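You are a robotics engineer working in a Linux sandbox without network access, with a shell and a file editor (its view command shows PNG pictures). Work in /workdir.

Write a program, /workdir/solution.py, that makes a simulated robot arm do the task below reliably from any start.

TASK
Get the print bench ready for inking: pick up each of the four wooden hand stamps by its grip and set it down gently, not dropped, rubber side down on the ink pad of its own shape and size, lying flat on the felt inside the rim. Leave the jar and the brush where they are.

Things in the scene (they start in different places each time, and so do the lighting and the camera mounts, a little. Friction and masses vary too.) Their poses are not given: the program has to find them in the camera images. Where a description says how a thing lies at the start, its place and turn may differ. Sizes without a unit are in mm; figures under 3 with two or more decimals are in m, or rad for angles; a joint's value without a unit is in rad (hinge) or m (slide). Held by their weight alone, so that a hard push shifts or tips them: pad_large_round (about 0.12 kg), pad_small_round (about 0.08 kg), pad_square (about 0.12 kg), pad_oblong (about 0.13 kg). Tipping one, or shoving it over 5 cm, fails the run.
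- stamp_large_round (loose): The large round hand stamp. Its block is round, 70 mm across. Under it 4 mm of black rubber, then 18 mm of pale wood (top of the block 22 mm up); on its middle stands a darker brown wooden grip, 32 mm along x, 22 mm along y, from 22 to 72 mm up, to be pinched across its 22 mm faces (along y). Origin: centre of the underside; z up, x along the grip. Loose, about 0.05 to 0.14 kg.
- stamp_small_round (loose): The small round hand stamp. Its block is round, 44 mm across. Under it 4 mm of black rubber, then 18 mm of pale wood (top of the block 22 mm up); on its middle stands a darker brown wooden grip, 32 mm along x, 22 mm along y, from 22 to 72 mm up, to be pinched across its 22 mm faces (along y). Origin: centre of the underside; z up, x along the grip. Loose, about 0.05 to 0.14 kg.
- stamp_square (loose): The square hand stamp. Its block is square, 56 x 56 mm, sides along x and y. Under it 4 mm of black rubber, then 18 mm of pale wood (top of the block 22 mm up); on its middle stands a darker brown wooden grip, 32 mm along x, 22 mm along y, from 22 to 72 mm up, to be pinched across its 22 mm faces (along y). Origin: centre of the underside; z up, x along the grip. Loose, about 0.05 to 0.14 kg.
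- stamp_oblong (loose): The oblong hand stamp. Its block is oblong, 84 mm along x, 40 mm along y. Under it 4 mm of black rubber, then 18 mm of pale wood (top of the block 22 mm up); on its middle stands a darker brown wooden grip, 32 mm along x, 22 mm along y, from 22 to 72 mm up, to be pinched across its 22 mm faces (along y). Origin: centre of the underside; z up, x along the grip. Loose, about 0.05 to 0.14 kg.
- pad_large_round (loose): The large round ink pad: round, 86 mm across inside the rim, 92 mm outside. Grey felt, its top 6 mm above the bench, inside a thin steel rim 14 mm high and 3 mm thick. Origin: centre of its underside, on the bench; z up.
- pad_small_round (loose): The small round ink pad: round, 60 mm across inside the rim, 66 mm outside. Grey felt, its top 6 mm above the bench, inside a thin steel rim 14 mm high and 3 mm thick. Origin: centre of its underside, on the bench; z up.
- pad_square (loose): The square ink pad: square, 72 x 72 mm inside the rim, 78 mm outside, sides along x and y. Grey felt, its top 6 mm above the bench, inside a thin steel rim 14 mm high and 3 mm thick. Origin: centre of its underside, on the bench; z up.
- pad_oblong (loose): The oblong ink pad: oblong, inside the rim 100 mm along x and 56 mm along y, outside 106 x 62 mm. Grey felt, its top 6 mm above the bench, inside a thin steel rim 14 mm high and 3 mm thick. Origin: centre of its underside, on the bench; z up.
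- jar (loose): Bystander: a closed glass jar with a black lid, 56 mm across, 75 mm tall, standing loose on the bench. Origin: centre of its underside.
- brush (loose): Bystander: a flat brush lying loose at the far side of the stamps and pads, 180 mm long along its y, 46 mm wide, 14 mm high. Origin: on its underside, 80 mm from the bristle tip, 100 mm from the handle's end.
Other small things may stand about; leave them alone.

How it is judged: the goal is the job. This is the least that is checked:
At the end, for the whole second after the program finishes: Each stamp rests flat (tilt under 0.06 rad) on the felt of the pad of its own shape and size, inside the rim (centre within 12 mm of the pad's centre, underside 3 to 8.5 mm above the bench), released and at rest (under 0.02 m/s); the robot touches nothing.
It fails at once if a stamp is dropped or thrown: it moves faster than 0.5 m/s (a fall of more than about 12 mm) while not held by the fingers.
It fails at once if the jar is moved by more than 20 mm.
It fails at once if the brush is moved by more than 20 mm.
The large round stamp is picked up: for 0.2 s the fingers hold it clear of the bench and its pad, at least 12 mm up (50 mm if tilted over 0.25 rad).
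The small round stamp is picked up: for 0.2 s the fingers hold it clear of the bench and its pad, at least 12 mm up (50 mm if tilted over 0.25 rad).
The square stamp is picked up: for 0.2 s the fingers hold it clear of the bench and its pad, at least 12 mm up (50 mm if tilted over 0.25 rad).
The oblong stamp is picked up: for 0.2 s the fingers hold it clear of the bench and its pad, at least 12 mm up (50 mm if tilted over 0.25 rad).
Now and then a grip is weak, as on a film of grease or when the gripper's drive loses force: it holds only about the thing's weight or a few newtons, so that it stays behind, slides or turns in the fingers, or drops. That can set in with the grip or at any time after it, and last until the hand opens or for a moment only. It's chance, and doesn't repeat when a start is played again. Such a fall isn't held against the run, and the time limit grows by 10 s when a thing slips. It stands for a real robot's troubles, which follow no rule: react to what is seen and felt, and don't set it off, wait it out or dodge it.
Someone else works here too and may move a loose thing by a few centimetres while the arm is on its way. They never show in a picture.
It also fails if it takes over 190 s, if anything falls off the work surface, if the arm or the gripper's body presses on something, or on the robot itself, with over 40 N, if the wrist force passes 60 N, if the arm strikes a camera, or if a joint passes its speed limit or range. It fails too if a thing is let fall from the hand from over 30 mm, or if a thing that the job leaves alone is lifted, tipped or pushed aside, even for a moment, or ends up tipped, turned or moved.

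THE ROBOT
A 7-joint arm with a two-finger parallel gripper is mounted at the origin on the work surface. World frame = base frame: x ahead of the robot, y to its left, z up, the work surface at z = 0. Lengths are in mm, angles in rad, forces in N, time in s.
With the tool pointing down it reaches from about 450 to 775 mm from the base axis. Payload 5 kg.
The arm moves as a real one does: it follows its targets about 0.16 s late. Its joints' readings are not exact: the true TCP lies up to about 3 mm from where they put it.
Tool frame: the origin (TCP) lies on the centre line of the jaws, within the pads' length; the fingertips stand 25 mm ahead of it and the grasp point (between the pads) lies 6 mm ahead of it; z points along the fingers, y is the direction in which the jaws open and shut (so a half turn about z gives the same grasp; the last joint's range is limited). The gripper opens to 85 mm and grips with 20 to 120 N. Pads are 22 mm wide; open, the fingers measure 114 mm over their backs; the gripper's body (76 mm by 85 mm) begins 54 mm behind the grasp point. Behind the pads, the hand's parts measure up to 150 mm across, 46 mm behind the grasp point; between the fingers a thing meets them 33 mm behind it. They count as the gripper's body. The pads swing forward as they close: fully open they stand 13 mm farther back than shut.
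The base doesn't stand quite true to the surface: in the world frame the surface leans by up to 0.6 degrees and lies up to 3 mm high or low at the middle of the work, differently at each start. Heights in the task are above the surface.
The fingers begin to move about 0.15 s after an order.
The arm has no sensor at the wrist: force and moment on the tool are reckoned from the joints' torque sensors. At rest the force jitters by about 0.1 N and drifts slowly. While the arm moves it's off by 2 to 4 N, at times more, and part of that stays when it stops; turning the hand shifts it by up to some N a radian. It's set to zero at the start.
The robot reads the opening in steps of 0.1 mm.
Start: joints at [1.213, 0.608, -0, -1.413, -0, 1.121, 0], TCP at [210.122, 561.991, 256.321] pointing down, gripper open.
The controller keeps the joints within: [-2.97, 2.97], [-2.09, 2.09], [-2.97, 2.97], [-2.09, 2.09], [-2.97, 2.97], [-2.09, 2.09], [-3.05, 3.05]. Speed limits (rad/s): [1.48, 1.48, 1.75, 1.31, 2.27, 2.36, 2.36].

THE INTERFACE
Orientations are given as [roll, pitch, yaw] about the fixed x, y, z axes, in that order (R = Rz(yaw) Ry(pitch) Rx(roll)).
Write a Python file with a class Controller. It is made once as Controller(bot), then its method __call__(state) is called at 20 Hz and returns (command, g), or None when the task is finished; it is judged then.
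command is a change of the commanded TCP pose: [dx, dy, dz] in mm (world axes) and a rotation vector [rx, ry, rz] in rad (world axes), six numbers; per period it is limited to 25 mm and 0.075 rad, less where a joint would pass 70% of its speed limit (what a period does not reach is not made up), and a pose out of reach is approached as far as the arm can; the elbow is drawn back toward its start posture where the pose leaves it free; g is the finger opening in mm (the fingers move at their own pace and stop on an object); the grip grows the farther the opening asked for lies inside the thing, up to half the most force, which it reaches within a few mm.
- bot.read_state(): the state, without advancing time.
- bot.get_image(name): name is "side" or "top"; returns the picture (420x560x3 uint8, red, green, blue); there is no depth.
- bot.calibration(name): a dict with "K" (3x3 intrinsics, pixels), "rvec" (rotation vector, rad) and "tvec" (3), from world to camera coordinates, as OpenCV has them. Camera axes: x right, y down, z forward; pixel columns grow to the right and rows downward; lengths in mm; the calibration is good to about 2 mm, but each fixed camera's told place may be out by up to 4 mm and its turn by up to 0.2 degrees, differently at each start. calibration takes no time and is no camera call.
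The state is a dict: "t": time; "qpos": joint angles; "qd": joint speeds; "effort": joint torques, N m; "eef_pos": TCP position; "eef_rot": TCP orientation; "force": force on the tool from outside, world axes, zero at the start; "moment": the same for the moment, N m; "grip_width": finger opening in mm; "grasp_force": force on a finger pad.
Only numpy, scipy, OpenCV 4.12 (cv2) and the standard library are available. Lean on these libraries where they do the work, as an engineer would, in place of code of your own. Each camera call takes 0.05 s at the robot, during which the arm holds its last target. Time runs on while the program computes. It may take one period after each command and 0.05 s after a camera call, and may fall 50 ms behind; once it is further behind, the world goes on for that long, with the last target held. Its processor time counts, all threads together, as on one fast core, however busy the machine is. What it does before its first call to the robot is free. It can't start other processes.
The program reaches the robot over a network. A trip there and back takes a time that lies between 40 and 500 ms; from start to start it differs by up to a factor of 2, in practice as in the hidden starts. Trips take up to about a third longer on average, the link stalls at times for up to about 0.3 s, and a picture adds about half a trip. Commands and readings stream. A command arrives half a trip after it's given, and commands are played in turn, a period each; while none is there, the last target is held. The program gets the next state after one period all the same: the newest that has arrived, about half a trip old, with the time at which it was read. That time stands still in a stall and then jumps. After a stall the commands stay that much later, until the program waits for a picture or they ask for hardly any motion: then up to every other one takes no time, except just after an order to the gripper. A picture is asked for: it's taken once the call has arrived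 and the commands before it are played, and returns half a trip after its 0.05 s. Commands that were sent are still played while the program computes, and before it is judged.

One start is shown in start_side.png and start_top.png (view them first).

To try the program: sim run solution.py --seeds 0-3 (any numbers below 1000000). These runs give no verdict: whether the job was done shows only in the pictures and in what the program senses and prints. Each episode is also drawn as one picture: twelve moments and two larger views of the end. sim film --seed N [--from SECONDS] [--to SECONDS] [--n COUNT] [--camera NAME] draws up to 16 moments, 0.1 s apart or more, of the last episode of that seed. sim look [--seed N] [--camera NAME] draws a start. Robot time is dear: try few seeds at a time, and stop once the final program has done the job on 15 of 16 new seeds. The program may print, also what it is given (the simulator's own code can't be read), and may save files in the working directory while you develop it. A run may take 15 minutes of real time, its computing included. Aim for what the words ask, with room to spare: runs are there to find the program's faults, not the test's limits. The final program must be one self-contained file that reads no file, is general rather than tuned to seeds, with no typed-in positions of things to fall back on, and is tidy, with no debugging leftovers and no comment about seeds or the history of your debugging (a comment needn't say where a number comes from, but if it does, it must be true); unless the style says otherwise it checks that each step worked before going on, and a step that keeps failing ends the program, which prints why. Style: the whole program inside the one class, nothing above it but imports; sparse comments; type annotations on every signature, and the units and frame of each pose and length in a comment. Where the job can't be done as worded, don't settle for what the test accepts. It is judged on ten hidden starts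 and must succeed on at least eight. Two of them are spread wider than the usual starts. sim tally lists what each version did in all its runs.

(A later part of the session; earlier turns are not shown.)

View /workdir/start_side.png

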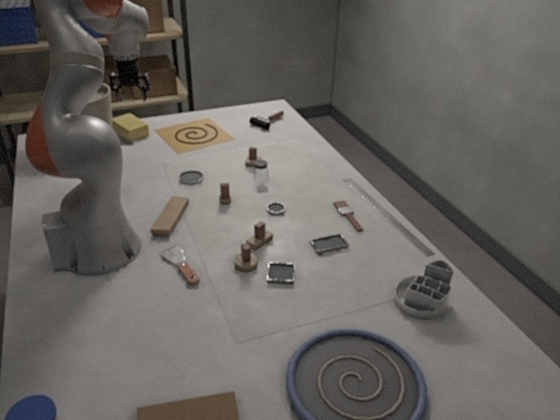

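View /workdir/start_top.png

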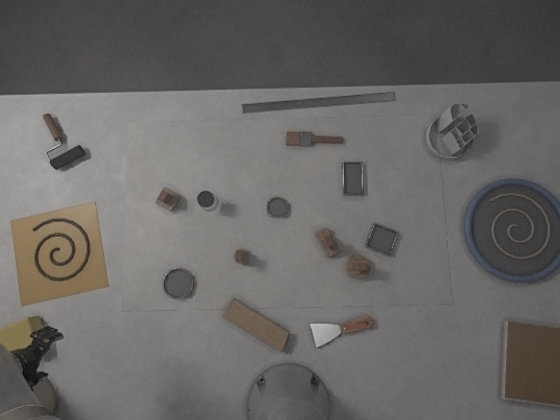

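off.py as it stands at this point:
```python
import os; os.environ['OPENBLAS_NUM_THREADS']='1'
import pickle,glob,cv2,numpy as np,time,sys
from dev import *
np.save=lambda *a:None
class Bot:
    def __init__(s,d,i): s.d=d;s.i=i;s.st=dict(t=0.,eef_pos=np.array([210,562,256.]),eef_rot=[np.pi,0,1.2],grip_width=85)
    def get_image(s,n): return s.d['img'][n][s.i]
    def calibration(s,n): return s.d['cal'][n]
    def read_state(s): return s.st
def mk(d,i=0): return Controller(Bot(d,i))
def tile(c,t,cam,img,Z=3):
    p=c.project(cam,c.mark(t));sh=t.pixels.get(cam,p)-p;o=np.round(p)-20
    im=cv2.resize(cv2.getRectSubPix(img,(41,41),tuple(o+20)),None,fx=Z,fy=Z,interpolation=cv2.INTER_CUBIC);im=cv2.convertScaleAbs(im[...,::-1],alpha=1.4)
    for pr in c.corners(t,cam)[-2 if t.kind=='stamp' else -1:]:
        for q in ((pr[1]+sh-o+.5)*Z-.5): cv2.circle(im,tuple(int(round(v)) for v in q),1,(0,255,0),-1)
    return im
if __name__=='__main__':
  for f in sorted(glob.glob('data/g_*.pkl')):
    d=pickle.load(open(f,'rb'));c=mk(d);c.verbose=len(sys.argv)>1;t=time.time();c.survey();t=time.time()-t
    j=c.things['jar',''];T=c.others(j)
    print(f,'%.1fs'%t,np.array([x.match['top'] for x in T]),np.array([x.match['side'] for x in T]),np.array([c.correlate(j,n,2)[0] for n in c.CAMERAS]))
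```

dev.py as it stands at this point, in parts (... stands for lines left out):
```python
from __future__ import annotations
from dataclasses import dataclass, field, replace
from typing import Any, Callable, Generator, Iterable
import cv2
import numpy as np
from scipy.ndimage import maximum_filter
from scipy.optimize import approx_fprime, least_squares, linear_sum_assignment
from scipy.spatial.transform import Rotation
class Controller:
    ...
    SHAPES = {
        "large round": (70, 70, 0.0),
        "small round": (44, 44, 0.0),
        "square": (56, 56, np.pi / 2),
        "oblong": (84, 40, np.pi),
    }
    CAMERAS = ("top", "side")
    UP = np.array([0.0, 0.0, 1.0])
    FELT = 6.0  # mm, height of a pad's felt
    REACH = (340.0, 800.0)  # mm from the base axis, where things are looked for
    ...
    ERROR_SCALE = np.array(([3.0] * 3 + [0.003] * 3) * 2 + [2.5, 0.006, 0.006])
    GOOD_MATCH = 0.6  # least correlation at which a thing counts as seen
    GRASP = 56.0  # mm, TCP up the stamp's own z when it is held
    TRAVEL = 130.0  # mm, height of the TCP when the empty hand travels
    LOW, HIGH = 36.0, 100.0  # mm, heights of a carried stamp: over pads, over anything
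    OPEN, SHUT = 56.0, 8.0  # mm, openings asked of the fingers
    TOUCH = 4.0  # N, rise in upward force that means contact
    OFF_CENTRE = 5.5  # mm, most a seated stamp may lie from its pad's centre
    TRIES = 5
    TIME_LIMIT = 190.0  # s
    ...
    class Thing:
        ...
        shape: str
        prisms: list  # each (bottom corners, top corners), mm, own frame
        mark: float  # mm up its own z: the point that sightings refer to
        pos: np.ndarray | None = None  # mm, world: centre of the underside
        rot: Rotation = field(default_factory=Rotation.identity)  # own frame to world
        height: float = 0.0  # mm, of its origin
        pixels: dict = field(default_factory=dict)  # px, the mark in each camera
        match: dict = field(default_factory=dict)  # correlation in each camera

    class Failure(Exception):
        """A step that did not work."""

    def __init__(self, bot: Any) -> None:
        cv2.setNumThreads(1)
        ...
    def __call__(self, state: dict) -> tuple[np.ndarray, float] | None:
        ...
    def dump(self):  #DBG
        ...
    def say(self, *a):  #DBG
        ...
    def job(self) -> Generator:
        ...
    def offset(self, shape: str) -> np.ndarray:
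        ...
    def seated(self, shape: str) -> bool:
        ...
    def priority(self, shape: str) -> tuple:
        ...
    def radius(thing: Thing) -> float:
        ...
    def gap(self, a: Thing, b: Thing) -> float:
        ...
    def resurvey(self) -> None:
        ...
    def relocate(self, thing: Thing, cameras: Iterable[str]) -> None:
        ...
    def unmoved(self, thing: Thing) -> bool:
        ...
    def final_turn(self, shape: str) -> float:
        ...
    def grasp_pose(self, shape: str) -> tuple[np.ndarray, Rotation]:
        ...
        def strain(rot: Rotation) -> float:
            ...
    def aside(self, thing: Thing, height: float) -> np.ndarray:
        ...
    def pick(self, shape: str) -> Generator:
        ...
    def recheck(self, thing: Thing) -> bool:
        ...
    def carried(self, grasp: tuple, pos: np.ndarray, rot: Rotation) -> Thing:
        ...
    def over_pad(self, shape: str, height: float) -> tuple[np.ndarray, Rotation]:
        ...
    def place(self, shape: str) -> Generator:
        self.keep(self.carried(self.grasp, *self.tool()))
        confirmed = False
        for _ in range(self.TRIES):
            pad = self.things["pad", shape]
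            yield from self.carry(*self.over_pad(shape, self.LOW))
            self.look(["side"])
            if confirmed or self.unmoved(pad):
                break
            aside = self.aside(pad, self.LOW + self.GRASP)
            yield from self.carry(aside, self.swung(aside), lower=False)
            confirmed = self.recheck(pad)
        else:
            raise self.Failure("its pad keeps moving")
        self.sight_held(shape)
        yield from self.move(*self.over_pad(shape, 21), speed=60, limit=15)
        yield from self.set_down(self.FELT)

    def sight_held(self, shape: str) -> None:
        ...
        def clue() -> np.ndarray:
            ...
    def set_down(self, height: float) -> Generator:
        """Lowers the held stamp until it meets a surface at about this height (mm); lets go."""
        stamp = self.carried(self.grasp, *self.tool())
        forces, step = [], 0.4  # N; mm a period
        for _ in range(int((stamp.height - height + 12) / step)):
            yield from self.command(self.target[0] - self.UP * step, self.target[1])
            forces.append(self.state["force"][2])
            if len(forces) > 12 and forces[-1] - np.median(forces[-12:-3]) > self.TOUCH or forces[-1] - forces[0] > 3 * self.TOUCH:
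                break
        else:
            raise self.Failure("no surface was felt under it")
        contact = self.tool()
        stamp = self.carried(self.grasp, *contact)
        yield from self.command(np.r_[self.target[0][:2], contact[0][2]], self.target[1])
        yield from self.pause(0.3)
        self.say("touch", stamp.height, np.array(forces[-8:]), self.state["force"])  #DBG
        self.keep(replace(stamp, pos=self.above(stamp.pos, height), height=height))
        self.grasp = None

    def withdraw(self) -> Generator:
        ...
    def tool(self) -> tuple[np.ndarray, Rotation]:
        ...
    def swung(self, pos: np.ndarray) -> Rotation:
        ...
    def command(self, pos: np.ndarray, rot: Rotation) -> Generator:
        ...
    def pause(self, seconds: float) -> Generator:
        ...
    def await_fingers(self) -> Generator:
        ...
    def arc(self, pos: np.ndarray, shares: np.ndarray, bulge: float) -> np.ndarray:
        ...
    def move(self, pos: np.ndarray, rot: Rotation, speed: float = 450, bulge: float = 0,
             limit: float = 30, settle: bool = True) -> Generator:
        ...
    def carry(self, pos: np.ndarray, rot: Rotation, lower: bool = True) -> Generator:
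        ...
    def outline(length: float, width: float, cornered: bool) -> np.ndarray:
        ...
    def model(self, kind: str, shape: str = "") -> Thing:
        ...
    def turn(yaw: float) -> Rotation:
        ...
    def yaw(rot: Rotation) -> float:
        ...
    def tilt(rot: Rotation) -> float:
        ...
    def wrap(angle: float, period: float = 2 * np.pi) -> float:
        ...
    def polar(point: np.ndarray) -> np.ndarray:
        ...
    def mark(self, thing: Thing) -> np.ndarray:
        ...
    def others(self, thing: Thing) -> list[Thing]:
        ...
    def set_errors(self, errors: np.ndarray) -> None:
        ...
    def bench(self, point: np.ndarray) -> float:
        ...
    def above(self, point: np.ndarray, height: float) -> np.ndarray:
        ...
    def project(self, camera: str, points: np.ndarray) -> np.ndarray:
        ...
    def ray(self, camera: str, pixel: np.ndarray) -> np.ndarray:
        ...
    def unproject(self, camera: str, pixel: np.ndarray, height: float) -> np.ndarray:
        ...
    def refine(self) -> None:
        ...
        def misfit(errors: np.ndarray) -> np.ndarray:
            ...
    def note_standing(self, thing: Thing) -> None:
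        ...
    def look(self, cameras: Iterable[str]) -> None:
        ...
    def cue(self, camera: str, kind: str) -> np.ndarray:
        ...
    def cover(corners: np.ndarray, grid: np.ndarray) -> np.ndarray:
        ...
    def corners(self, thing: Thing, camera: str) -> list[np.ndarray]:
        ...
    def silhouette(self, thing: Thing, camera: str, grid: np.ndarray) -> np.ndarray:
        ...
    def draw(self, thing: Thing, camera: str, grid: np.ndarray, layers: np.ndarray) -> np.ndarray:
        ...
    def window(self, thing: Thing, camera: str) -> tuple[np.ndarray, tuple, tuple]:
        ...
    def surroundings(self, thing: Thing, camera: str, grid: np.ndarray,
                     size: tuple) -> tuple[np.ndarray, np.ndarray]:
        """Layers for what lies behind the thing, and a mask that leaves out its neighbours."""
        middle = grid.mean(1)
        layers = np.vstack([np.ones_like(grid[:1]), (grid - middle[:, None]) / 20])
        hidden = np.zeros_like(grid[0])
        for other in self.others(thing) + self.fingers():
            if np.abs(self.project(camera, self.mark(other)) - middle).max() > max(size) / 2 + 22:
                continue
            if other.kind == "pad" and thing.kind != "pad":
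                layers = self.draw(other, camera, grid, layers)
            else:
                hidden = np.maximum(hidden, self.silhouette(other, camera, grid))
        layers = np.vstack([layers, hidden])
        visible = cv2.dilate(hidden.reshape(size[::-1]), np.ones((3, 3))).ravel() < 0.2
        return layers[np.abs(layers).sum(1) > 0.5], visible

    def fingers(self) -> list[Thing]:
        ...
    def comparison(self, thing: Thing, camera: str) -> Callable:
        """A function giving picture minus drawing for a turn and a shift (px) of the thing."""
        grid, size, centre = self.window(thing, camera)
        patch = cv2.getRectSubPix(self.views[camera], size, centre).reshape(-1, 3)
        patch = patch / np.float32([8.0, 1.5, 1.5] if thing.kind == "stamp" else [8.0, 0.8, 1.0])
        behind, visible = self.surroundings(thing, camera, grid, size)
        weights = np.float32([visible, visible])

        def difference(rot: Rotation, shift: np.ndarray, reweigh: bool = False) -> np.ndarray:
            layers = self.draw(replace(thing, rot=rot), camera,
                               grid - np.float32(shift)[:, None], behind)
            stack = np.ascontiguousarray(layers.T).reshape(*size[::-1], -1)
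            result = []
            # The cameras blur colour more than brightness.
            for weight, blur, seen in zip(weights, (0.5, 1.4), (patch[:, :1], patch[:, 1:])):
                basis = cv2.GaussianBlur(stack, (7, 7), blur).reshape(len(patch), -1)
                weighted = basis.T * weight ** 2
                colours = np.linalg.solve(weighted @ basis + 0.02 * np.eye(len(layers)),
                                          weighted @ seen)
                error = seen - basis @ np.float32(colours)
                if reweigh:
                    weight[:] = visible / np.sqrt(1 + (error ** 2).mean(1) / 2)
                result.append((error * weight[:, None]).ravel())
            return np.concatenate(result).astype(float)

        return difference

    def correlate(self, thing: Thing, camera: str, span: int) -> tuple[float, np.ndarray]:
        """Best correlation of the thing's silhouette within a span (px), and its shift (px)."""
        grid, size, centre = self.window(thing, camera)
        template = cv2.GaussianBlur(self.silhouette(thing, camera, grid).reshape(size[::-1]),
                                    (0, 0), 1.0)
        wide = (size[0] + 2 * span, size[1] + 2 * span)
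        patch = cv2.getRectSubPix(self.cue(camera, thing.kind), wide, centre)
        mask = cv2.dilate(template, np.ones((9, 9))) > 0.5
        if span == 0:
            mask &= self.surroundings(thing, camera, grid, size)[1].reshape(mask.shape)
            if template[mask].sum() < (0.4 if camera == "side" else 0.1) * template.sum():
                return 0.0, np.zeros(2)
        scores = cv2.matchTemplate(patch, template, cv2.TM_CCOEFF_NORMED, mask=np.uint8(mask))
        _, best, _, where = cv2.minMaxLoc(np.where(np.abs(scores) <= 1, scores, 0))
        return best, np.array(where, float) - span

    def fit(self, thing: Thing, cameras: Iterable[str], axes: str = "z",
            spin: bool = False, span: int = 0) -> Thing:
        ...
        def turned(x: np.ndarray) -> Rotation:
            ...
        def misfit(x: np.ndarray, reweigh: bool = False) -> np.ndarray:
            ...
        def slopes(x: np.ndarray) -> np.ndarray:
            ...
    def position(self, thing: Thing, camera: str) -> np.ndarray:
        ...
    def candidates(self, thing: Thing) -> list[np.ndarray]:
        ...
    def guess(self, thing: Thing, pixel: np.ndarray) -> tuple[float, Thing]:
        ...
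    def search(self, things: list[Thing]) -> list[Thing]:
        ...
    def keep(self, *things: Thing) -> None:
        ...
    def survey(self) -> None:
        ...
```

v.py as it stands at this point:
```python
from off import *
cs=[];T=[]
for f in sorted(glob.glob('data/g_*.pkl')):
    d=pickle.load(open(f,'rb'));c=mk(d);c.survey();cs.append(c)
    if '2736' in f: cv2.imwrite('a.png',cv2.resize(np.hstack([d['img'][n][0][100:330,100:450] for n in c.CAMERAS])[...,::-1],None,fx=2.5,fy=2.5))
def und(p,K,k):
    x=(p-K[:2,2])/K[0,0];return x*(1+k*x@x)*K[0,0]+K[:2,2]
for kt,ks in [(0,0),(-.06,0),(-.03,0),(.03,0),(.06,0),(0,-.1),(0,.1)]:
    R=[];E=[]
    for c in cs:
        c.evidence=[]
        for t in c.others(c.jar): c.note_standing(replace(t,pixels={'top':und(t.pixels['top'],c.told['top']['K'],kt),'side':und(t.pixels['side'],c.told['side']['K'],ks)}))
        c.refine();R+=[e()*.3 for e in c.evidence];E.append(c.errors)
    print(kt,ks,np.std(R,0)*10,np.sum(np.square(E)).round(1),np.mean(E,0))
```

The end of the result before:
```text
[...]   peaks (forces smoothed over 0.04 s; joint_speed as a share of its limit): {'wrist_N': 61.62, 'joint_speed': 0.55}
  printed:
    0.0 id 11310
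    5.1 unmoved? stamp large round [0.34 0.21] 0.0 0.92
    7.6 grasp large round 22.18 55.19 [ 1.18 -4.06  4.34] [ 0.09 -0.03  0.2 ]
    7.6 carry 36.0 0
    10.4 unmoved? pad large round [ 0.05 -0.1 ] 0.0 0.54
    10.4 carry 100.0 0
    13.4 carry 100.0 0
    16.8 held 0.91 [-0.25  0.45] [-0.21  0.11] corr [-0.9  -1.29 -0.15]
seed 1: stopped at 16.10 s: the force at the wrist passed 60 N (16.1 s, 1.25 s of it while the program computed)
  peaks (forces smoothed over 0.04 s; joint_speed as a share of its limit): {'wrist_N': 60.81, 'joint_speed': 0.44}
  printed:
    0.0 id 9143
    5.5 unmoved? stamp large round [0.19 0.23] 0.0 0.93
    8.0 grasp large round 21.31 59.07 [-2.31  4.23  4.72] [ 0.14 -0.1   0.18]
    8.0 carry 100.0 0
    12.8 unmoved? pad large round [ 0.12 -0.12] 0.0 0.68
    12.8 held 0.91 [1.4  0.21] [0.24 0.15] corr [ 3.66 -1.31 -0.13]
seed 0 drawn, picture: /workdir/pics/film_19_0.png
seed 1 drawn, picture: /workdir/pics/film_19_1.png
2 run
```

```bash
cd /workdir; cat > lg.py <<'E'
import pickle,sys,numpy as np
np.set_printoptions(suppress=True,precision=2,linewidth=200,threshold=99999)
L=pickle.load(open(f'data/r_{sys.argv[1]}.pkl','rb'))[1]
print(L[(L[:,0]>float(sys.argv[2]))&(L[:,0]<float(sys.argv[3]))][::int(sys.argv[4]) if len(sys.argv)>4 else 1][:,[0,1,2,3,6,7,8,9,10,11,13,14]])
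E
python3 lg.py 11310 16.5 21; python3 lg.py 9143 6 9.5 2
```

View /workdir/pics/film_19_0.png

```text
[[ 16.51 488.5  -88.61  91.55  91.32   2.53  -2.03  -1.07  -0.35  -0.44  22.18  55.31]
 [ 16.85 488.52 -88.62  91.4   90.91   2.38  -1.89  -0.95  -0.35  -0.41  22.18  55.31]
 [ 16.9  488.52 -88.62  91.4   89.96   2.47  -1.95  -0.95  -0.35  -0.42  22.18  55.31]
 [ 16.95 488.52 -88.62  91.39  88.36   2.46  -2.01  -1.05  -0.35  -0.41  22.18  55.31]
 [ 17.   488.52 -88.61  91.38  86.22   2.48  -2.05  -0.99  -0.36  -0.42  22.18  55.31]
 [ 17.05 488.52 -88.63  91.31  83.77   2.51  -1.82  -0.56  -0.3   -0.43  22.18  55.31]
 [ 17.1  488.53 -88.66  91.05  81.31   2.65  -1.77  -0.46  -0.32  -0.43  22.18  55.31]
 [ 17.15 488.52 -88.73  90.47  79.17   2.23  -1.93  -0.42  -0.32  -0.39  22.18  55.31]
 [ 17.2  488.48 -88.86  89.43  77.58   2.39  -1.93  -0.84  -0.35  -0.41  22.18  55.31]
 [ 17.25 488.42 -89.07  87.92  76.62   2.11  -2.52  -0.86  -0.46  -0.38  22.18  55.31]
 [ 17.29 488.36 -89.22  86.35  76.21   2.95  -2.48  -1.    -0.45  -0.5   22.18  55.31]
 [ 17.35 488.24 -89.48  83.89  76.11   2.81  -2.79  -0.63  -0.47  -0.47  22.18  55.31]
 [ 17.4  488.13 -89.72  81.79  76.11   2.51  -3.07  -1.29  -0.54  -0.44  22.18  55.31]
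 [ 17.45 488.02 -89.93  79.92  76.11   1.7   -3.84  -1.49  -0.67  -0.31  22.18  55.31]
 [ 17.5  487.94 -90.1   78.45  76.11   2.06  -4.05  -1.95  -0.73  -0.36  22.18  55.31]
 [ 17.54 487.89 -90.19  77.58  76.11   1.99  -3.38  -2.28  -0.64  -0.34  22.18  55.31]]
[[   6.01  443.51 -488.94  120.32  100.52   -3.71    4.75    0.62    0.08    0.12   56.02    0.  ]
 [   6.11  443.49 -488.93  114.3    93.79   -3.29    5.2    -0.23    0.14    0.08   56.02    0.  ]
 [   6.21  443.48 -488.92  107.76   87.06   -3.94    5.07    0.7     0.08    0.13   56.02    0.  ]
 [   6.31  443.48 -488.92  101.09   80.34   -3.64    4.94    0.06    0.13    0.1    56.02    0.  ]
 [   6.41  443.48 -488.92   94.38   73.61   -3.25    5.04    0.93    0.07    0.13   56.02    0.  ]
 [   6.51  443.48 -488.92   87.65   66.88   -1.95    4.28    0.58    0.06    0.08   56.02    0.  ]
 [   6.61  443.48 -488.92   80.93   60.28   -2.6     4.75    0.2     0.09    0.07   56.02    0.  ]
 [   6.71  443.48 -488.92   74.2    55.35   -3.83    5.1     0.85    0.07    0.14   56.02    0.  ]
 [   6.81  443.48 -488.91   67.49   53.55   -1.92    5.53    0.88    0.06    0.1    56.02    0.  ]
 [   6.91  443.46 -488.89   61.19   53.43   -2.83    4.79   -0.32    0.11    0.07   56.02    0.  ]
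 [   7.01  443.44 -488.85   56.58   53.43   -2.1     4.6     0.52    0.03    0.1    56.02    0.  ]
 [   7.11  443.43 -488.84   54.37   53.43   -3.01    4.31    0.1     0.08    0.09   56.02    0.  ]
 [   7.21  443.46 -488.86   53.68   53.43   -3.37    4.04    0.46    0.06    0.11   56.02    0.  ]
 [   7.31  443.47 -488.88   53.49   53.43   -3.43    4.21    0.6     0.05    0.12   56.02    0.  ]
 [   7.41  443.48 -488.88   53.44   53.43   -3.45    4.03    0.66    0.07    0.12   56.02    0.  ]
 [   7.51  443.48 -488.88   53.43   53.43   -3.61    4.09    0.57    0.06    0.12   44.06    0.  ]
 [   7.61  443.49 -488.89   53.42   53.43   -0.16    2.53    1.13   -0.15   -0.39   28.94    0.87]
 [   7.7   443.61 -488.98   53.6    53.43   -3.01    4.61    2.89    0.11    0.16   21.31   58.91]
 [   7.81  443.61 -488.98   53.6    53.43   -2.36    4.34    4.66    0.07    0.08   21.31   59.07]
 [   7.91  443.62 -488.98   53.6    53.43   -2.3     4.28    4.67    0.06    0.08   21.31   59.07]
 [   8.01  443.63 -488.99   53.61   54.59   -2.25    4.28    4.77    0.06    0.06   21.31   59.07]
 [   8.11  443.63 -488.99   53.61   60.47   -2.2     4.25    4.85    0.05    0.06   21.31   59.07]
 [   8.21  443.56 -488.91   53.72   71.07   -3.1     4.63   -0.76    0.06    0.11   21.31   58.57]
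 [   8.31  443.4  -488.78   55.48   82.84   -3.21    4.     -1.85    0.07    0.1    21.31   58.59]
 [   8.41  443.39 -488.76   61.32   94.6    -3.13    5.65   -2.74    0.19    0.04   21.31   58.59]
 [   8.51  443.45 -488.82   70.84  106.37   -3.09    4.83   -1.9     0.13    0.06   21.31   58.59]
 [   8.61  443.5  -488.87   81.97  118.13   -3.37    5.76   -1.7     0.16    0.06   21.31   58.59]
 [   8.71  443.52 -488.89   93.56  129.9    -2.89    4.78   -1.4     0.12    0.07   21.31   58.59]
 [   8.81  443.53 -488.9   105.28  141.45   -3.29    4.62   -1.03    0.1     0.09   21.31   58.6 ]
 [   8.91  443.53 -488.9   117.03  150.05   -3.52    4.07   -1.79    0.13    0.07   21.31   58.6 ]
 [   9.01  443.54 -488.91  128.76  153.21   -1.93    4.53   -2.21    0.19   -0.01   21.31   58.6 ]
 [   9.11  443.56 -488.94  139.79  153.43   -4.03    3.82   -0.7     0.11    0.1    21.31   58.6 ]
 [   9.21  443.58 -488.97  147.85  153.45   -2.96    5.06    0.12    0.1     0.09   21.31   58.6 ]
 [   9.31  443.56 -488.9   151.7   153.5    -3.36    5.88   -1.37    0.19    0.06   21.31   58.6 ]
 [   9.41  443.98 -487.39  152.9   153.57   -3.75    3.92   -1.87    0.11    0.07   21.31   58.6 ]]
```

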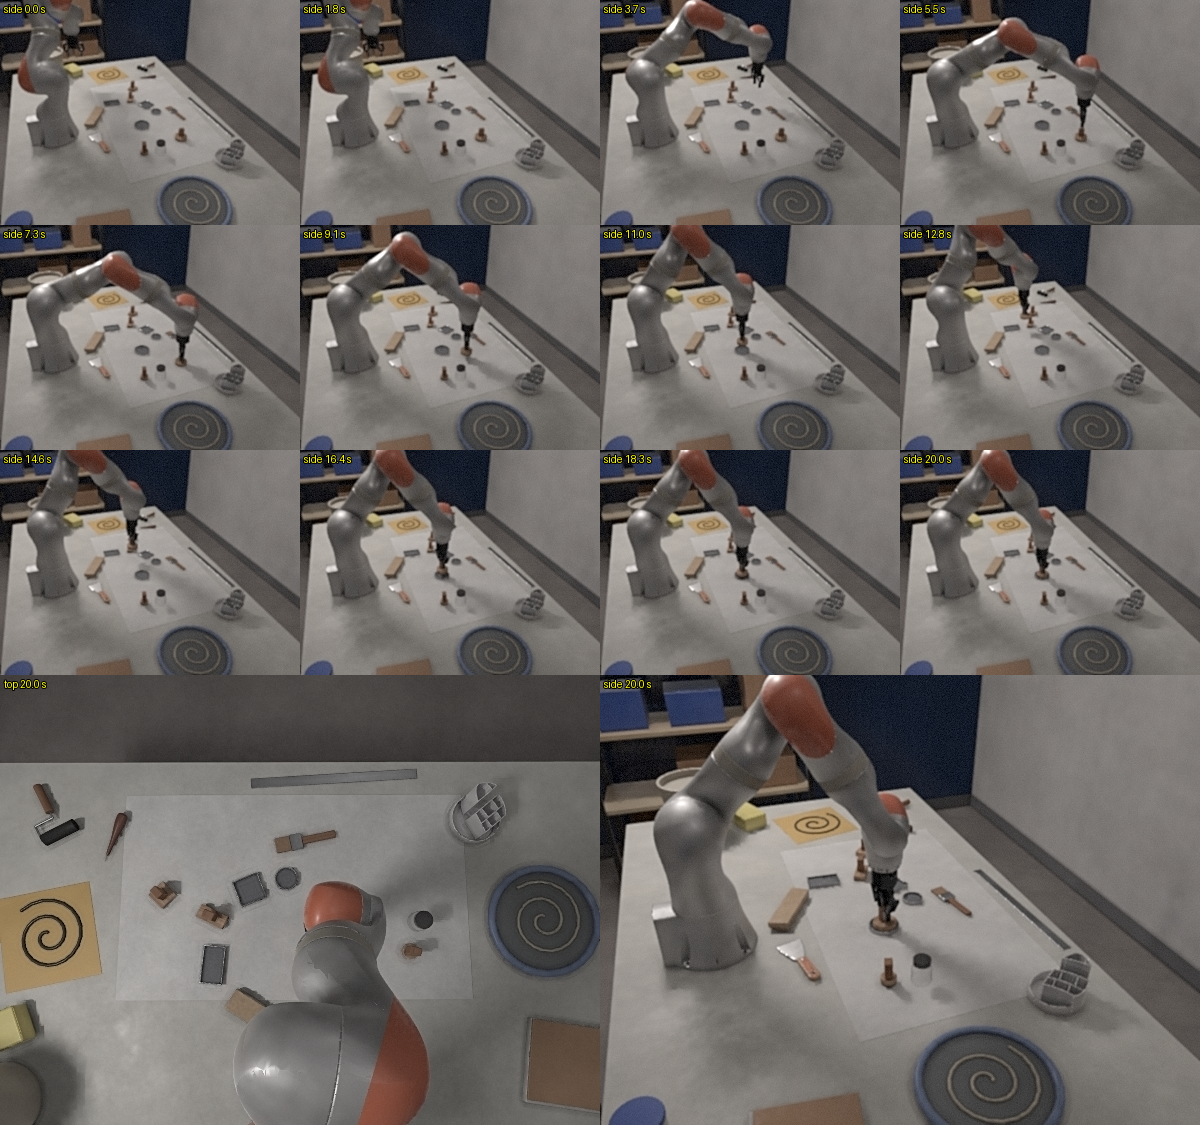

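```bash
cd /workdir; cat > ed.py <<'E'
class Ed:
    def __enter__(s): s.s=open('dev.py').read(); return s
    def __call__(s,a,b):
        assert s.s.count(a)==1,(s.s.count(a),a)
        s.s=s.s.replace(a,b)
    def fn(s,name,b):
        import re
        i=s.s.index('    def %s('%name); m=re.search(r'\n    (def |@|# ----)',s.s[i:]); j=i+m.start()+1 if m else len(s.s)
        s.s=s.s[:i]+(b.strip('\n')+'\n\n' if b else '')+s.s[j:]
    def __exit__(s,e,*a):
        if not e: open('dev.py','w').write(s.s.rstrip()+'\n')
E
python3 - <<'E'
from ed import Ed
with Ed() as r:
    r('forces, step = [], 0.4','forces, step = [], 0.12')
    r('''            forces.append(self.state["force"][2])
''','''            forces.append(self.state["force"][2]); self.dump()
''')
    r("contact[0][2]], self","contact[0][2] + 0.5], self")
    r("self.over_pad(shape, 21)","self.over_pad(shape, 16)")
E
sim run dev.py --seeds 1
```

```text
seed 1: stopped at 103.70 s: the program stopped with an error, or used up its computing time (103.7 s, 4.41 s of it while the program computed)
  peaks (forces smoothed over 0.04 s; joint_speed as a share of its limit): {'wrist_N': 29.17, 'joint_speed': 0.48}
  printed:
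    Traceback (most recent call last):
      File "/workdir/dev.py", line 79, in __call__
        command = next(self.steps, None)
      File "/workdir/dev.py", line 117, in job
        yield from self.place(shape)
      File "/workdir/dev.py", line 271, in place
        confirmed = self.recheck(pad)
      File "/workdir/dev.py", line 238, in recheck
        self.relocate(thing, ["top"])
        ~~~~~~~~~~~~~^^^^^^^^^^^^^^^^
      File "/workdir/dev.py", line 171, in relocate
        other = self.fit(*self.search([thing]), cameras, spin=thing.kind == "stamp")
                          ~~~~~~~~~~~^^^^^^^^^
      File "/workdir/dev.py", line 762, in search
        guesses = [[self.guess(thing, pixel) for pixel in blobs] for thing in things]
                    ~~~~~~~~~~^^^^^^^^^^^^^^
      File "/workdir/dev.py", line 745, in guess
        core = cv2.getRectSubPix(self.cue("side", thing.kind), (7, 5), pixel)
                                 ~~~~~~~~^^^^^^^^^^^^^^^^^^^^
      File "/workdir/dev.py", line 546, in cue
        view = self.views[camera]
               ~~~~~~~~~~^^^^^^^^
    KeyError: 'side'
    0.0 id 9143
    5.5 unmoved? stamp large round [0.21 0.22] 0.0 0.93
    7.9 grasp large round 21.31 59.07 [-2.27  3.97  4.39] [ 0.13 -0.1   0.18]
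    7.9 carry 100.0 0
    12.7 unmoved? pad large round [ 0.18 -0.16] 0.0 0.68
    12.7 held 0.91 [1.4  0.32] [0.24 0.21] corr [ 3.59 -1.41 -0.34]
    16.0 touch 11.66 [-1.34 -1.04 -1.03 -0.91 -1.17 -1.06  0.48  3.15] [-4.13  4.62 -1.24]
    20.5 search pad large round {'side': 0.0, 'top': 0.4513618052005768} [ 0.23 -0.65 -0.  ]
    20.5   -> {'side': 0.0, 'top': 0.4513618052005768} [ 0.23 -0.65 -0.  ]
    20.5   seated? large round [-0.72  1.21] excess 1.4 tilt 0.0 m 0.45 0.99
    24.4 unmoved? stamp small round [0.05 0.81] 0.0 0.88
    26.9 grasp small round 21.31 58.28 [-4.68  1.69  5.57] [ 0.01 -0.04  0.11]
    26.9 carry 36.0 80
    30.4 unmoved? pad small round [0.11 0.13] 0.0 0.88
    30.4 held unseen {'side': 0.0}
    36.8 touch 4.45 [0.77 0.52 0.5  0.68 0.7  0.61 4.45 7.75] [-4.25  1.43  0.02]
    41.3 search pad large round {'side': 0.0, 'top': 0.43670424818992615} [ 0.06 -0.04 -0.  ]
    41.3   -> {'side': 0.2850692868232727, 'top': 0.4068031311035156} [ -24.11 -549.89   -0.79]
    41.3 search pad small round {'side': 0.0, 'top': 0.5964367389678955} [-0.34  0.2   0.  ]
    41.3   -> {'side': 0.4801108241081238, 'top': 0.608122706413269} [156.28  78.62  -0.17]
    44.9 unmoved? stamp square [ 0.12 -0.04] 0.01 0.92
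    47.3 grasp square 21.6 32.17 [-3.05  0.56 -0.19] [ 0.06 -0.02  0.08]
    47.3 carry 100.0 0
    The square stamp needs another try: it slipped out of the fingers.
    52.6 search pad large round {'side': 0.25927144289016724, 'top': 0.39788562059402466} [-0.06 -1.82 -0.  ]
    52.6   -> {'side': 0.28032711148262024, 'top': 0.4028436243534088} [-5.16 -6.4  -0.  ]
    52.6 search pad small round {'side': 0.5250082015991211, 'top': 0.612396776676178} [-0.03  0.14  0.  ]
    52.6   -> {'side': 0.4826413691043854, 'top': 0.6105280518531799} [-0.16 -0.26 -0.  ]
    56.1 unmoved? stamp square [ 0.09 -0.02] 0.02 0.92
    58.6 grasp square 21.31 58.63 [-4.18  2.31  7.36] [ 0.07 -0.05  0.14]
    58.6 carry 100.0 0
    64.1 unmoved? pad square [ 0.36 -0.14] 0.05 0.75
    64.1 held unseen {'side': 0.20191441476345062}
    69.9 touch 5.46 [0.74 0.81 0.9  0.8  1.09 1.25 3.8  6.68] [-3.79 -0.24  0.22]
    73.3 search pad large round {'side': 0.27623263001441956, 'top': 0.3962743580341339} [ 0.65 -2.9  -0.01]
    73.3   -> {'side': 0.2836954891681671, 'top': 0.4102453589439392} [3.82 5.76 0.  ]
    73.3 search pad small round {'side': 0.515605628490448, 'top': 0.6075655221939087} [ 0.4  -0.19 -0.  ]
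    73.3   -> {'side': 0.4540623724460602, 'top': 0.6082703471183777} [ 0.59  0.67 -0.  ]
    73.3 search pad square {'side': 0.0, 'top': 0.528845489025116} [ 0.88  0.37 -0.  ]
    73.3   -> {'side': 0.0, 'top': 0.528845489025116} [ 0.88  0.37 -0.  ]
    73.3   seated? square [-2.8  -0.23] excess 2.87 tilt 0.0 m 0.53 0.96
    76.0 unmoved? stamp oblong [ 0.69 -0.05] 0.01 0.92
    78.5 grasp oblong 21.31 58.53 [-3.92  0.53  2.22] [0.04 0.04 0.06]
    78.5 carry 36.0 0
    80.5 unmoved? pad oblong [-0.31 -0.05] 0.03 0.69
    80.5 held 0.88 [-0.05 -0.33] [-0.07 -0.12] corr [0.74 1.48 0.19]
    86.2 touch 6.41 [-0.49 -0.7  -0.81 -0.94 -0.77 -0.64  2.35 10.78] [-3.97  1.51 -0.52]
    90.1 search pad large round {'side': 0.2730574309825897, 'top': 0.39504101872444153} [ 1.41 -1.89 -0.01]
    90.1   -> {'side': 0.28744029998779297, 'top': 0.4054608643054962} [-3.81 -5.93 -0.  ]
    90.1 search pad small round {'side': 0.47093528509140015, 'top': 0.613009512424469} [-0.24 -0.88 -0.  ]
    90.1   -> {'side': 0.502997636795044, 'top': 0.6139128804206848} [-0.13  0.04  0.  ]
    90.1 search pad square {'side': 0.0, 'top': 0.5051193833351135} [ 0.18  0.17 -0.  ]
    90.1   -> {'side': 0.0, 'top': 0.5051193833351135} [ 0.18  0.17 -0.  ]
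    90.1 search pad oblong {'side': 0.0, 'top': 0.4362407624721527} [ 0.45  0.43 -0.  ]
    90.1   -> {'side': 0.0, 'top': 0.5185396671295166} [   4.6  -761.     -1.25]
    90.1   seated? square [-3.06  0.06] excess 3.28 tilt 0.0 m 0.51 0.96
    93.8 unmoved? stamp large round [0.16 0.44] 0.0 0.89
    96.2 grasp large round 21.6 56.59 [-5.26  3.65 11.46] [ 0.07 -0.03  0.14]
    96.2 carry 36.0 0
    100.5 unmoved? pad large round [2.39 3.68] 0.0 0.0
    100.5 carry 36.0 0
    103.7 search pad large round {'top': 0.4448355436325073} [  3.17 -10.08  -0.02]
seed 1 drawn, picture: /workdir/pics/film_20_1.png
1 run
```

```bash
cd /workdir; python3 lg.py 9143 46.8 49; python3 lg.py 9143 85.6 86.6;  python3 lg.py 9143 15.4 16.4
```

View /workdir/pics/film_20_1.png

```text
[[  46.81  505.17 -163.05   54.6    54.59   -3.38    0.76    0.54   -0.02    0.04   51.26    0.  ]
 [  46.86  505.16 -163.05   54.59   54.59   -3.4     0.77    0.52   -0.03    0.04   44.06    0.  ]
 [  46.91  505.16 -163.05   54.59   54.59   -3.4     0.76    0.55   -0.04    0.05   36.58    0.  ]
 [  46.96  505.16 -163.05   54.59   54.59   -3.39    0.79    0.61   -0.03    0.04   28.94    0.  ]
 [  47.01  505.16 -163.05   54.59   54.59   -4.81    2.42   14.01    0.12    0.28   21.6    24.82]
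 [  47.06  505.22 -163.07   54.71   54.59   -4.33    1.56    6.06    0.03    0.27   21.31   58.52]
 [  47.11  505.22 -163.06   54.7    54.59   -4.06    1.39    6.05   -0.04    0.28   21.31   58.54]
 [  47.16  505.22 -163.06   54.7    54.59   -4.08    1.4     5.96   -0.04    0.31   21.31   58.54]
 [  47.21  505.23 -163.07   54.68   54.59   -3.23    1.03    3.86   -0.02    0.14   21.31   58.82]
 [  47.26  505.23 -163.07   54.67   54.81   -3.05    0.56   -0.19   -0.03    0.05   21.6    32.17]
 [  47.31  505.2  -163.07   54.62   55.76   -2.89    0.51    0.44   -0.06    0.04   21.89    6.85]
 [  47.36  505.19 -163.07   54.61   57.96   -3.01    0.54    0.61   -0.04    0.04   21.89    4.72]
 [  47.41  505.19 -163.07   54.61   61.64   -3.      0.51    0.64   -0.04    0.04   21.89    4.45]
 [  47.46  505.18 -163.06   54.63   66.57   -3.13    0.45    0.05   -0.06    0.04   21.89    4.36]
 [  47.51  505.14 -163.05   54.78   72.24   -3.04    0.5    -0.11   -0.04    0.05   21.89    4.34]
 [  47.56  505.11 -163.04   55.36   78.12   -2.83    0.39   -0.7    -0.03    0.06   21.89    4.34]
 [  47.61  505.08 -163.02   56.71   84.     -2.85    0.39   -1.32   -0.02    0.09   21.89    4.34]
 [  47.66  505.05 -163.02   59.09   89.88   -3.25    0.74   -1.87    0.01    0.14   21.89    4.33]
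 [  47.71  505.06 -163.02   62.58   95.77   -3.3     1.25   -0.79   -0.04    0.08   21.89    4.13]
 [  47.76  505.09 -163.03   67.    101.65   -3.26    1.38   -0.66   -0.04    0.09   21.89    3.52]
 [  47.81  505.13 -163.06   72.08  107.53   -3.39    0.93   -0.01   -0.07    0.08   21.89    2.95]
 [  47.86  505.17 -163.08   77.53  113.41   -3.47    1.62   -0.52   -0.01    0.14   21.89    2.49]
 [  47.91  505.2  -163.1    83.19  119.3    -3.31    1.05   -0.33   -0.04    0.1    21.89    3.92]
 [  47.96  505.22 -163.08   88.95  125.18   -3.18    1.11   -0.92    0.04    0.11   21.89    4.31]
 [  48.01  505.24 -163.07   94.77  131.06   -3.53    1.35    0.23   -0.01    0.05   21.74    4.38]
 [  48.06  505.25 -163.06  100.62  136.94   -2.99    1.45    0.43    0.01    0.06   18.86    0.  ]
 [  48.11  505.26 -163.07  106.49  136.94   -3.27    1.69    0.29    0.      0.07   10.8     0.  ]
 [  48.16  505.26 -163.07  112.36  136.94   -3.71    0.32    0.24   -0.02    0.08    8.06    0.  ]
 [  48.21  505.27 -163.07  118.24  136.94   -3.      1.08   -0.47    0.05    0.1     8.06    0.  ]
 [  48.25  505.27 -163.06  123.14  136.94   -3.42    1.65    0.09    0.03    0.08    8.06    0.  ]
 [  48.31  505.35 -163.05  129.35  136.94   -4.16    1.36    1.68    0.03    0.11    8.06    0.  ]
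 [  48.36  505.39 -163.11  132.81  136.94   -3.44    1.12    1.07    0.03    0.09    8.06    0.  ]
 [  48.41  505.34 -163.11  134.76  136.94   -2.89    1.39    1.06    0.01    0.05   12.67    0.  ]
 [  48.46  505.29 -163.09  135.8   136.94   -3.18    1.46    0.08    0.05    0.1    20.02    0.  ]
 [  48.51  505.24 -163.07  136.35  136.94   -2.95    1.19   -0.19    0.05    0.11   27.5     0.  ]
 [  48.56  505.21 -163.07  136.63  136.94   -3.03    1.17   -0.19    0.04    0.1    34.99    0.  ]
 [  48.61  505.19 -163.06  136.78  136.94   -3.45    1.22   -0.21    0.04    0.12   42.48    0.  ]
 [  48.66  505.18 -163.06  136.86  136.94   -3.58    1.4    -0.24    0.06    0.11   49.97    0.  ]
 [  48.71  505.17 -163.05  136.9   136.94   -3.36    1.32   -0.32    0.04    0.11   55.58    0.  ]
 [  48.76  505.17 -163.05  136.92  136.94   -3.45    1.4    -0.34    0.05    0.11   56.02    0.  ]
 [  48.81  505.17 -163.05  136.93  136.94   -3.43    1.27   -0.32    0.05    0.12   56.02    0.  ]
 [  48.86  505.17 -163.05  136.94  136.94   -3.39    1.34   -0.44    0.04    0.1    56.02    0.  ]
 [  48.91  505.16 -163.05  136.94  136.94   -3.32    1.33   -0.34    0.04    0.11   56.02    0.  ]
 [  48.96  505.16 -163.05  136.94  136.94   -3.38    1.3    -0.3     0.05    0.1    56.02    0.  ]]
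[[ 85.62 406.67 134.55  62.22  61.5   -3.46   1.05  -0.81   0.02   0.08  21.31  58.58]
 [ 85.67 406.67 134.55  62.1   61.38  -3.67   1.17  -0.94   0.02   0.07  21.31  58.58]
 [ 85.72 406.67 134.55  61.98  61.26  -3.58   1.36  -0.77   0.01   0.07  21.31  58.58]
 [ 85.77 406.67 134.55  61.86  61.14  -3.68   1.25  -0.64  -0.     0.06  21.31  58.58]
 [ 85.82 406.67 134.55  61.74  61.02  -3.93   1.15   2.35  -0.02   0.13  21.31  58.78]
 [ 85.87 406.69 134.56  61.69  62.19  -5.47   1.08  10.78  -0.15   0.47  21.31  60.18]
 [ 85.92 406.7  134.57  61.65  62.19  -6.82   0.77  17.66  -0.24   0.77  21.31  61.11]
 [ 85.97 406.72 134.58  61.61  62.19  -8.25   0.44  24.68  -0.34   1.04  21.31  61.98]
 [ 86.02 406.73 134.59  61.58  62.19  -9.48  -0.04  31.67  -0.43   1.32  21.31  62.84]
 [ 86.07 406.7  134.58  61.64  62.19  -8.11   0.19  19.94  -0.34   0.97  21.31  61.76]
 [ 86.12 406.71 134.57  61.76  62.19  -4.27   0.96   0.34  -0.06   0.16  21.31  58.71]
 [ 86.17 406.7  134.56  61.88  62.19  -3.95   1.37  -0.76   0.03   0.08  21.31  58.58]
 [ 86.22 406.68 134.55  62.    62.19  -3.97   1.51  -0.52   0.02   0.07  21.31  58.58]
 [ 86.27 406.68 134.55  62.07  62.19  -4.07   1.53  -0.44   0.01   0.07  21.31  58.58]
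 [ 86.31 406.67 134.55  62.11  62.19  -3.96   1.55  -0.59   0.02   0.07  21.31  58.58]
 [ 86.37 406.67 134.55  62.14  62.19  -4.02   1.63  -0.56   0.01   0.07  21.31  58.58]
 [ 86.42 406.67 134.55  62.15  62.19  -4.09   1.61  -0.66   0.02   0.07  21.31  58.58]
 [ 86.47 406.67 134.55  62.16  62.19  -4.13   1.55  -0.55   0.01   0.07  21.31  58.58]
 [ 86.52 406.68 134.55  62.17  62.19  -4.22   1.6    0.36   0.02   0.08  26.06   0.  ]
 [ 86.57 406.69 134.55  62.18  62.19  -4.27   1.5    0.46   0.02   0.09  33.41   0.  ]]
[[ 15.43 416.94 -87.09  66.5   65.78  -2.97   4.86  -1.03   0.12   0.08  21.31  62.56]
 [ 15.47 416.94 -87.08  66.38  65.66  -2.98   4.69  -0.91   0.11   0.08  21.31  62.56]
 [ 15.53 416.94 -87.08  66.26  65.54  -3.     4.74  -1.17   0.12   0.07  21.31  62.56]
 [ 15.57 416.94 -87.08  66.14  65.42  -3.09   4.63  -1.06   0.13   0.08  21.31  62.58]
 [ 15.62 416.95 -87.08  66.03  65.3   -3.32   4.93   0.48   0.16   0.1   21.31  62.84]
 [ 15.68 416.97 -87.06  65.93  66.43  -3.5    5.51   3.15   0.23   0.18  21.31  63.23]
 [ 15.72 416.99 -87.05  65.84  66.43  -3.93   6.19   6.02   0.3    0.3   21.31  63.69]
 [ 15.78 417.01 -87.03  65.76  66.43  -4.33   7.02   8.98   0.37   0.41  21.31  64.18]
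 [ 15.82 417.04 -87.02  65.68  66.43  -4.67   7.48  12.35   0.4    0.51  21.31  64.67]
 [ 15.88 417.01 -87.01  65.73  66.43  -4.93   6.22   8.93   0.19   0.5   21.31  64.51]
 [ 15.93 416.98 -87.05  65.95  66.43  -4.6    5.32   1.65   0.09   0.29  21.31  63.51]
 [ 15.97 416.95 -87.08  66.13  66.43  -4.24   4.65  -0.94   0.1    0.14  21.31  63.02]
 [ 16.02 416.95 -87.08  66.25  66.43  -4.13   4.62  -1.24   0.12   0.09  21.31  62.92]
 [ 16.07 416.95 -87.08  66.32  66.43  -4.11   4.51  -1.2    0.11   0.1   21.31  62.92]
 [ 16.12 416.95 -87.08  66.36  66.43  -4.05   4.4   -1.22   0.11   0.09  21.31  62.92]
 [ 16.18 416.94 -87.08  66.39  66.43  -4.09   4.36  -1.3    0.11   0.1   21.31  62.92]
 [ 16.23 416.94 -87.08  66.4   66.43  -4.17   4.43  -1.15   0.1    0.1   21.31  62.92]
 [ 16.27 416.94 -87.08  66.4   66.43  -4.2    4.47  -1.17   0.11   0.11  21.31  62.92]
 [ 16.32 416.95 -87.09  66.41  66.43  -4.09   4.51  -0.01   0.12   0.11  26.06   0.  ]
 [ 16.38 416.96 -87.09  66.42  66.43  -4.12   4.26   0.14   0.1    0.09  33.41   0.  ]]
```

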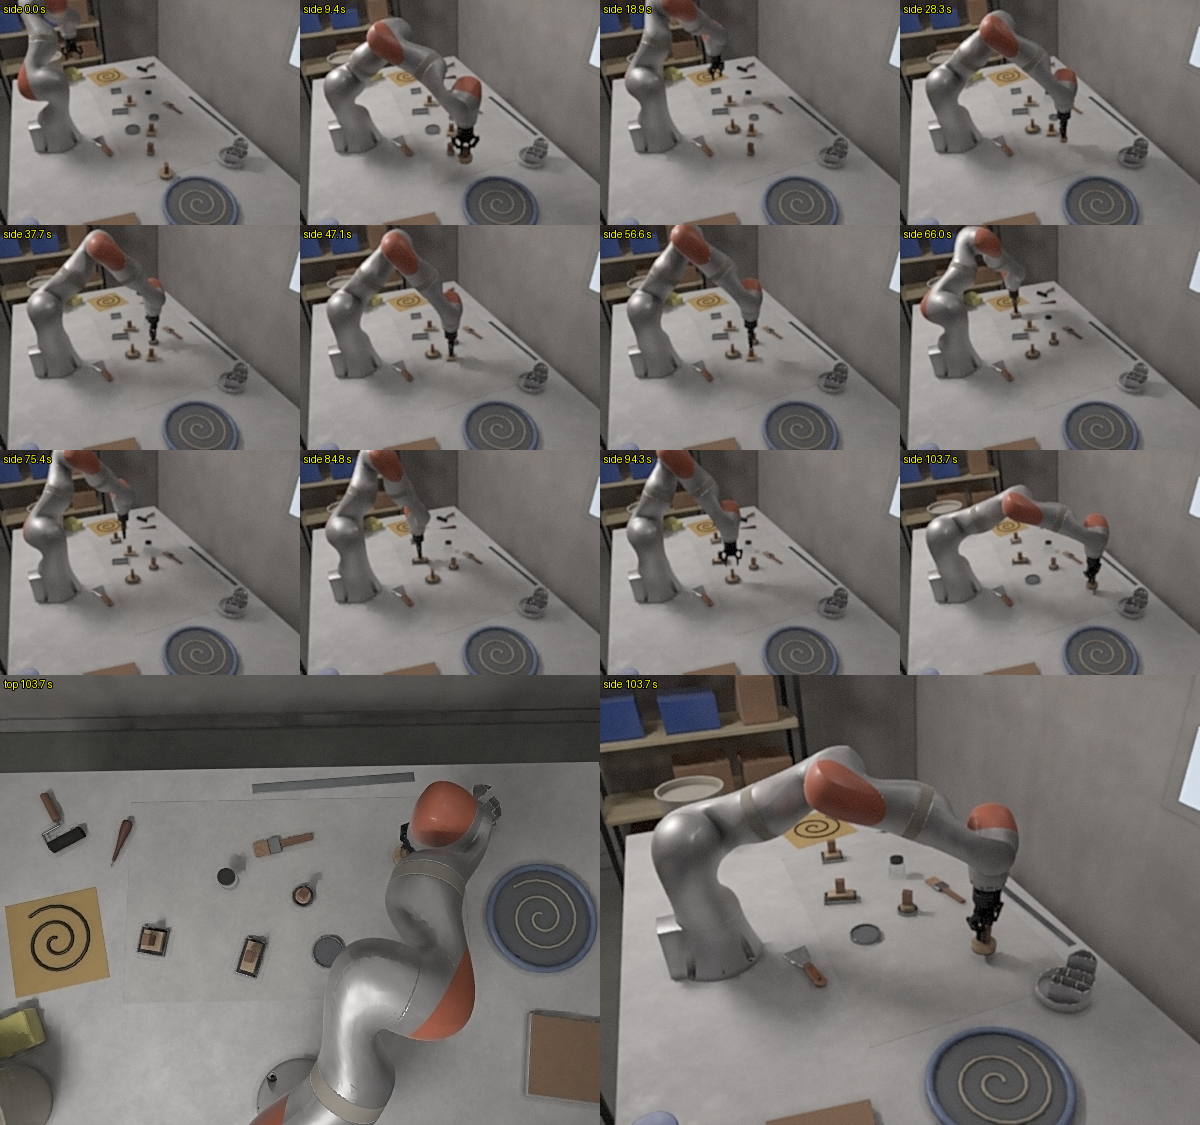

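```bash
cd /workdir; python3 - <<'E'
from ed import Ed
with Ed() as r:
    r('''            if other.kind == "pad" and thing.kind != "pad":
                layers = self.draw(other, camera, grid, layers)
''','''            farther = np.subtract(*(np.linalg.norm((t.pos - self.eye[camera])[:2])
                                    for t in (other, thing))) > 0
            if other.kind == "pad" or farther and thing.kind == "stamp" and other.kind != "finger":
                layers = self.draw(other, camera, grid, layers)
''')
    r("and a mask that leaves out its neighbours","and a mask of the pixels nothing hides")
    r('''        """A function giving picture minus drawing for a turn and a shift (px) of the thing."""
''','''        """A function giving picture minus drawing, for an orientation (world) and a shift
        (px) of the thing. Without an orientation the thing is left out of the drawing."""
''')
    r('''        def difference(rot: Rotation, shift: np.ndarray, reweigh: bool = False) -> np.ndarray:
            layers = self.draw(replace(thing, rot=rot), camera,
                               grid - np.float32(shift)[:, None], behind)
''','''        def difference(rot: Rotation | None, shift: np.ndarray,
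                       reweigh: bool = False) -> np.ndarray:
            layers = behind
            if rot is not None:
                shifted = grid - np.float32(shift)[:, None]
                layers = self.draw(replace(thing, rot=rot), camera, shifted, behind)
''')
    r('''        if span == 0:
            mask &= self.surroundings(thing, camera, grid, size)[1].reshape(mask.shape)
            if template[mask].sum() < (0.4 if camera == "side" else 0.1) * template.sum():
                return 0.0, np.zeros(2)
''','')
    r.fn('fit','''
    def exposure(self, thing: Thing, camera: str) -> float:
        """Share of the thing that nothing hides from a camera."""
        grid, size, _ = self.window(thing, camera)
        visible = self.surroundings(thing, camera, grid, size)[1]
        return float(np.average(visible, weights=self.silhouette(thing, camera, grid)))

    def fit(self, thing: Thing, cameras: Sequence[str], axes: str = "z",
            spin: bool = False) -> Thing:
        """A copy of the thing, fitted to the pictures and placed as the first camera sees it.

        It may turn about the given world axes; with spin, every yaw is tried.
        """
        views = [self.comparison(thing, camera) for camera in cameras]
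        rot, split = thing.rot, 2 * len(cameras)

        # x holds a shift (px) for each camera, then the turn in tenths of a rad.
        def turned(x: np.ndarray) -> Rotation:
            vector = np.zeros(3)
            vector[["xyz".index(a) for a in axes]] = x[split:] / 10
            return Rotation.from_rotvec(vector) * rot

        def differences(x: np.ndarray, trial: Rotation | None, reweigh: bool = False) -> list:
            return [view(trial, x[2 * i:2 * i + 2], reweigh) for i, view in enumerate(views)]

        def misfit(x: np.ndarray) -> np.ndarray:
            return np.concatenate([*differences(x, turned(x)), x / 2])

        def improve(x: np.ndarray, steps: int) -> np.ndarray:
            return least_squares(misfit, x, lambda at: approx_fprime(at, misfit, 0.05),
                                 method="lm", x_scale=1.0, ftol=0.01, max_nfev=steps).x

        def costs(x: np.ndarray, trial: Rotation | None) -> np.ndarray:
            return np.array([d @ d for d in differences(x, trial)])

        x = improve(np.zeros(split + len(axes)), 6)
        if spin:
            trials = [self.turn(yaw) * turned(x) for yaw in np.arange(12) * np.pi / 12]
            errors = np.array([np.concatenate(differences(x, trial)) for trial in trials])
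            rot, x[split:] = trials[np.log1p(errors ** 2 / 4).sum(1).argmin()], 0
        for _ in range(2):
            differences(x, turned(x), reweigh=True)
            x = improve(x, 3)

        found = replace(thing, rot=turned(x))
        found.match = dict(zip(cameras, 1 - (costs(x, found.rot) + 1) / (costs(x, None) + 1)))
        found.pixels = {camera: self.project(camera, self.mark(found)) + shift
                        for camera, shift in zip(cameras, x[:split].reshape(-1, 2))}
        found.pos = self.position(found, cameras[0])
        return found
''')
    r.s=r.s.replace('Iterable','Sequence')
    r("# correlation in each camera","# share of each picture patch it explains")
E
cat > t1.py <<'E'
from off import *
rng=np.random.default_rng(0);S={};TL=[]
for f in sorted(glob.glob('data/g_*.pkl')):
    d=pickle.load(open(f,'rb'));c=mk(d);c.survey()
    for t in c.others(c.things['jar','']):
        if t.kind=='stamp': TL.append(c.tilt(c.fit(t,c.CAMERAS,'xyz').rot))
        for cam in c.CAMERAS:
            S.setdefault((t.kind,cam,'true'),[]).append(t.match[cam])
            for D in(15,30,50,110):
                a=rng.uniform(0,7);u=replace(t,pos=t.pos+[D*np.cos(a),D*np.sin(a),0]);g=c.fit(u,[cam])
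                conv=np.linalg.norm(g.pixels[cam]-t.pixels[cam])<1; stay=np.linalg.norm(g.pixels[cam]-c.project(cam,c.mark(u)))<1.4
                S.setdefault((t.kind,cam,'conv' if conv else 'stay' if stay else 'lost'),[]).append(g.match[cam])
for k in sorted(S): print(k,len(S[k]),np.percentile(S[k],[0,3,10,50,90,97,100]))
print(np.percentile(TL,[50,90,100]))
E
python3 t1.py
```

```text
('pad', 'side', 'conv') 95 [0.89 0.93 0.94 0.96 0.97 0.98 0.98]
('pad', 'side', 'lost') 146 [-0.09  0.01  0.06  0.63  0.93  0.94  0.96]
('pad', 'side', 'stay') 31 [-0.08 -0.07  0.01  0.14  0.44  0.59  0.7 ]
('pad', 'side', 'true') 68 [0.7  0.93 0.95 0.96 0.98 0.98 0.98]
('pad', 'top', 'conv') 50 [0.9  0.91 0.92 0.95 0.97 0.97 0.97]
('pad', 'top', 'lost') 128 [-0.27 -0.12  0.03  0.77  0.94  0.96  0.97]
('pad', 'top', 'stay') 94 [-0.23 -0.18 -0.13  0.04  0.36  0.46  0.64]
('pad', 'top', 'true') 68 [0.91 0.92 0.93 0.95 0.97 0.97 0.98]
('stamp', 'side', 'conv') 54 [0.93 0.95 0.96 0.97 0.98 0.99 0.99]
('stamp', 'side', 'lost') 141 [-0.38 -0.01  0.23  0.84  0.96  0.97  0.98]
('stamp', 'side', 'stay') 77 [-0.54  0.01  0.03  0.37  0.76  0.87  0.94]
('stamp', 'side', 'true') 68 [0.76 0.85 0.94 0.97 0.98 0.98 0.99]
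('stamp', 'top', 'conv') 44 [0.95 0.95 0.96 0.97 0.98 0.98 0.99]
('stamp', 'top', 'lost') 82 [-0.11  0.02  0.14  0.78  0.95  0.96  0.97]
('stamp', 'top', 'stay') 146 [-0.64 -0.26 -0.    0.13  0.68  0.75  0.9 ]
('stamp', 'top', 'true') 68 [0.95 0.96 0.96 0.97 0.98 0.98 0.99]
[0.02 0.04 0.08]
```

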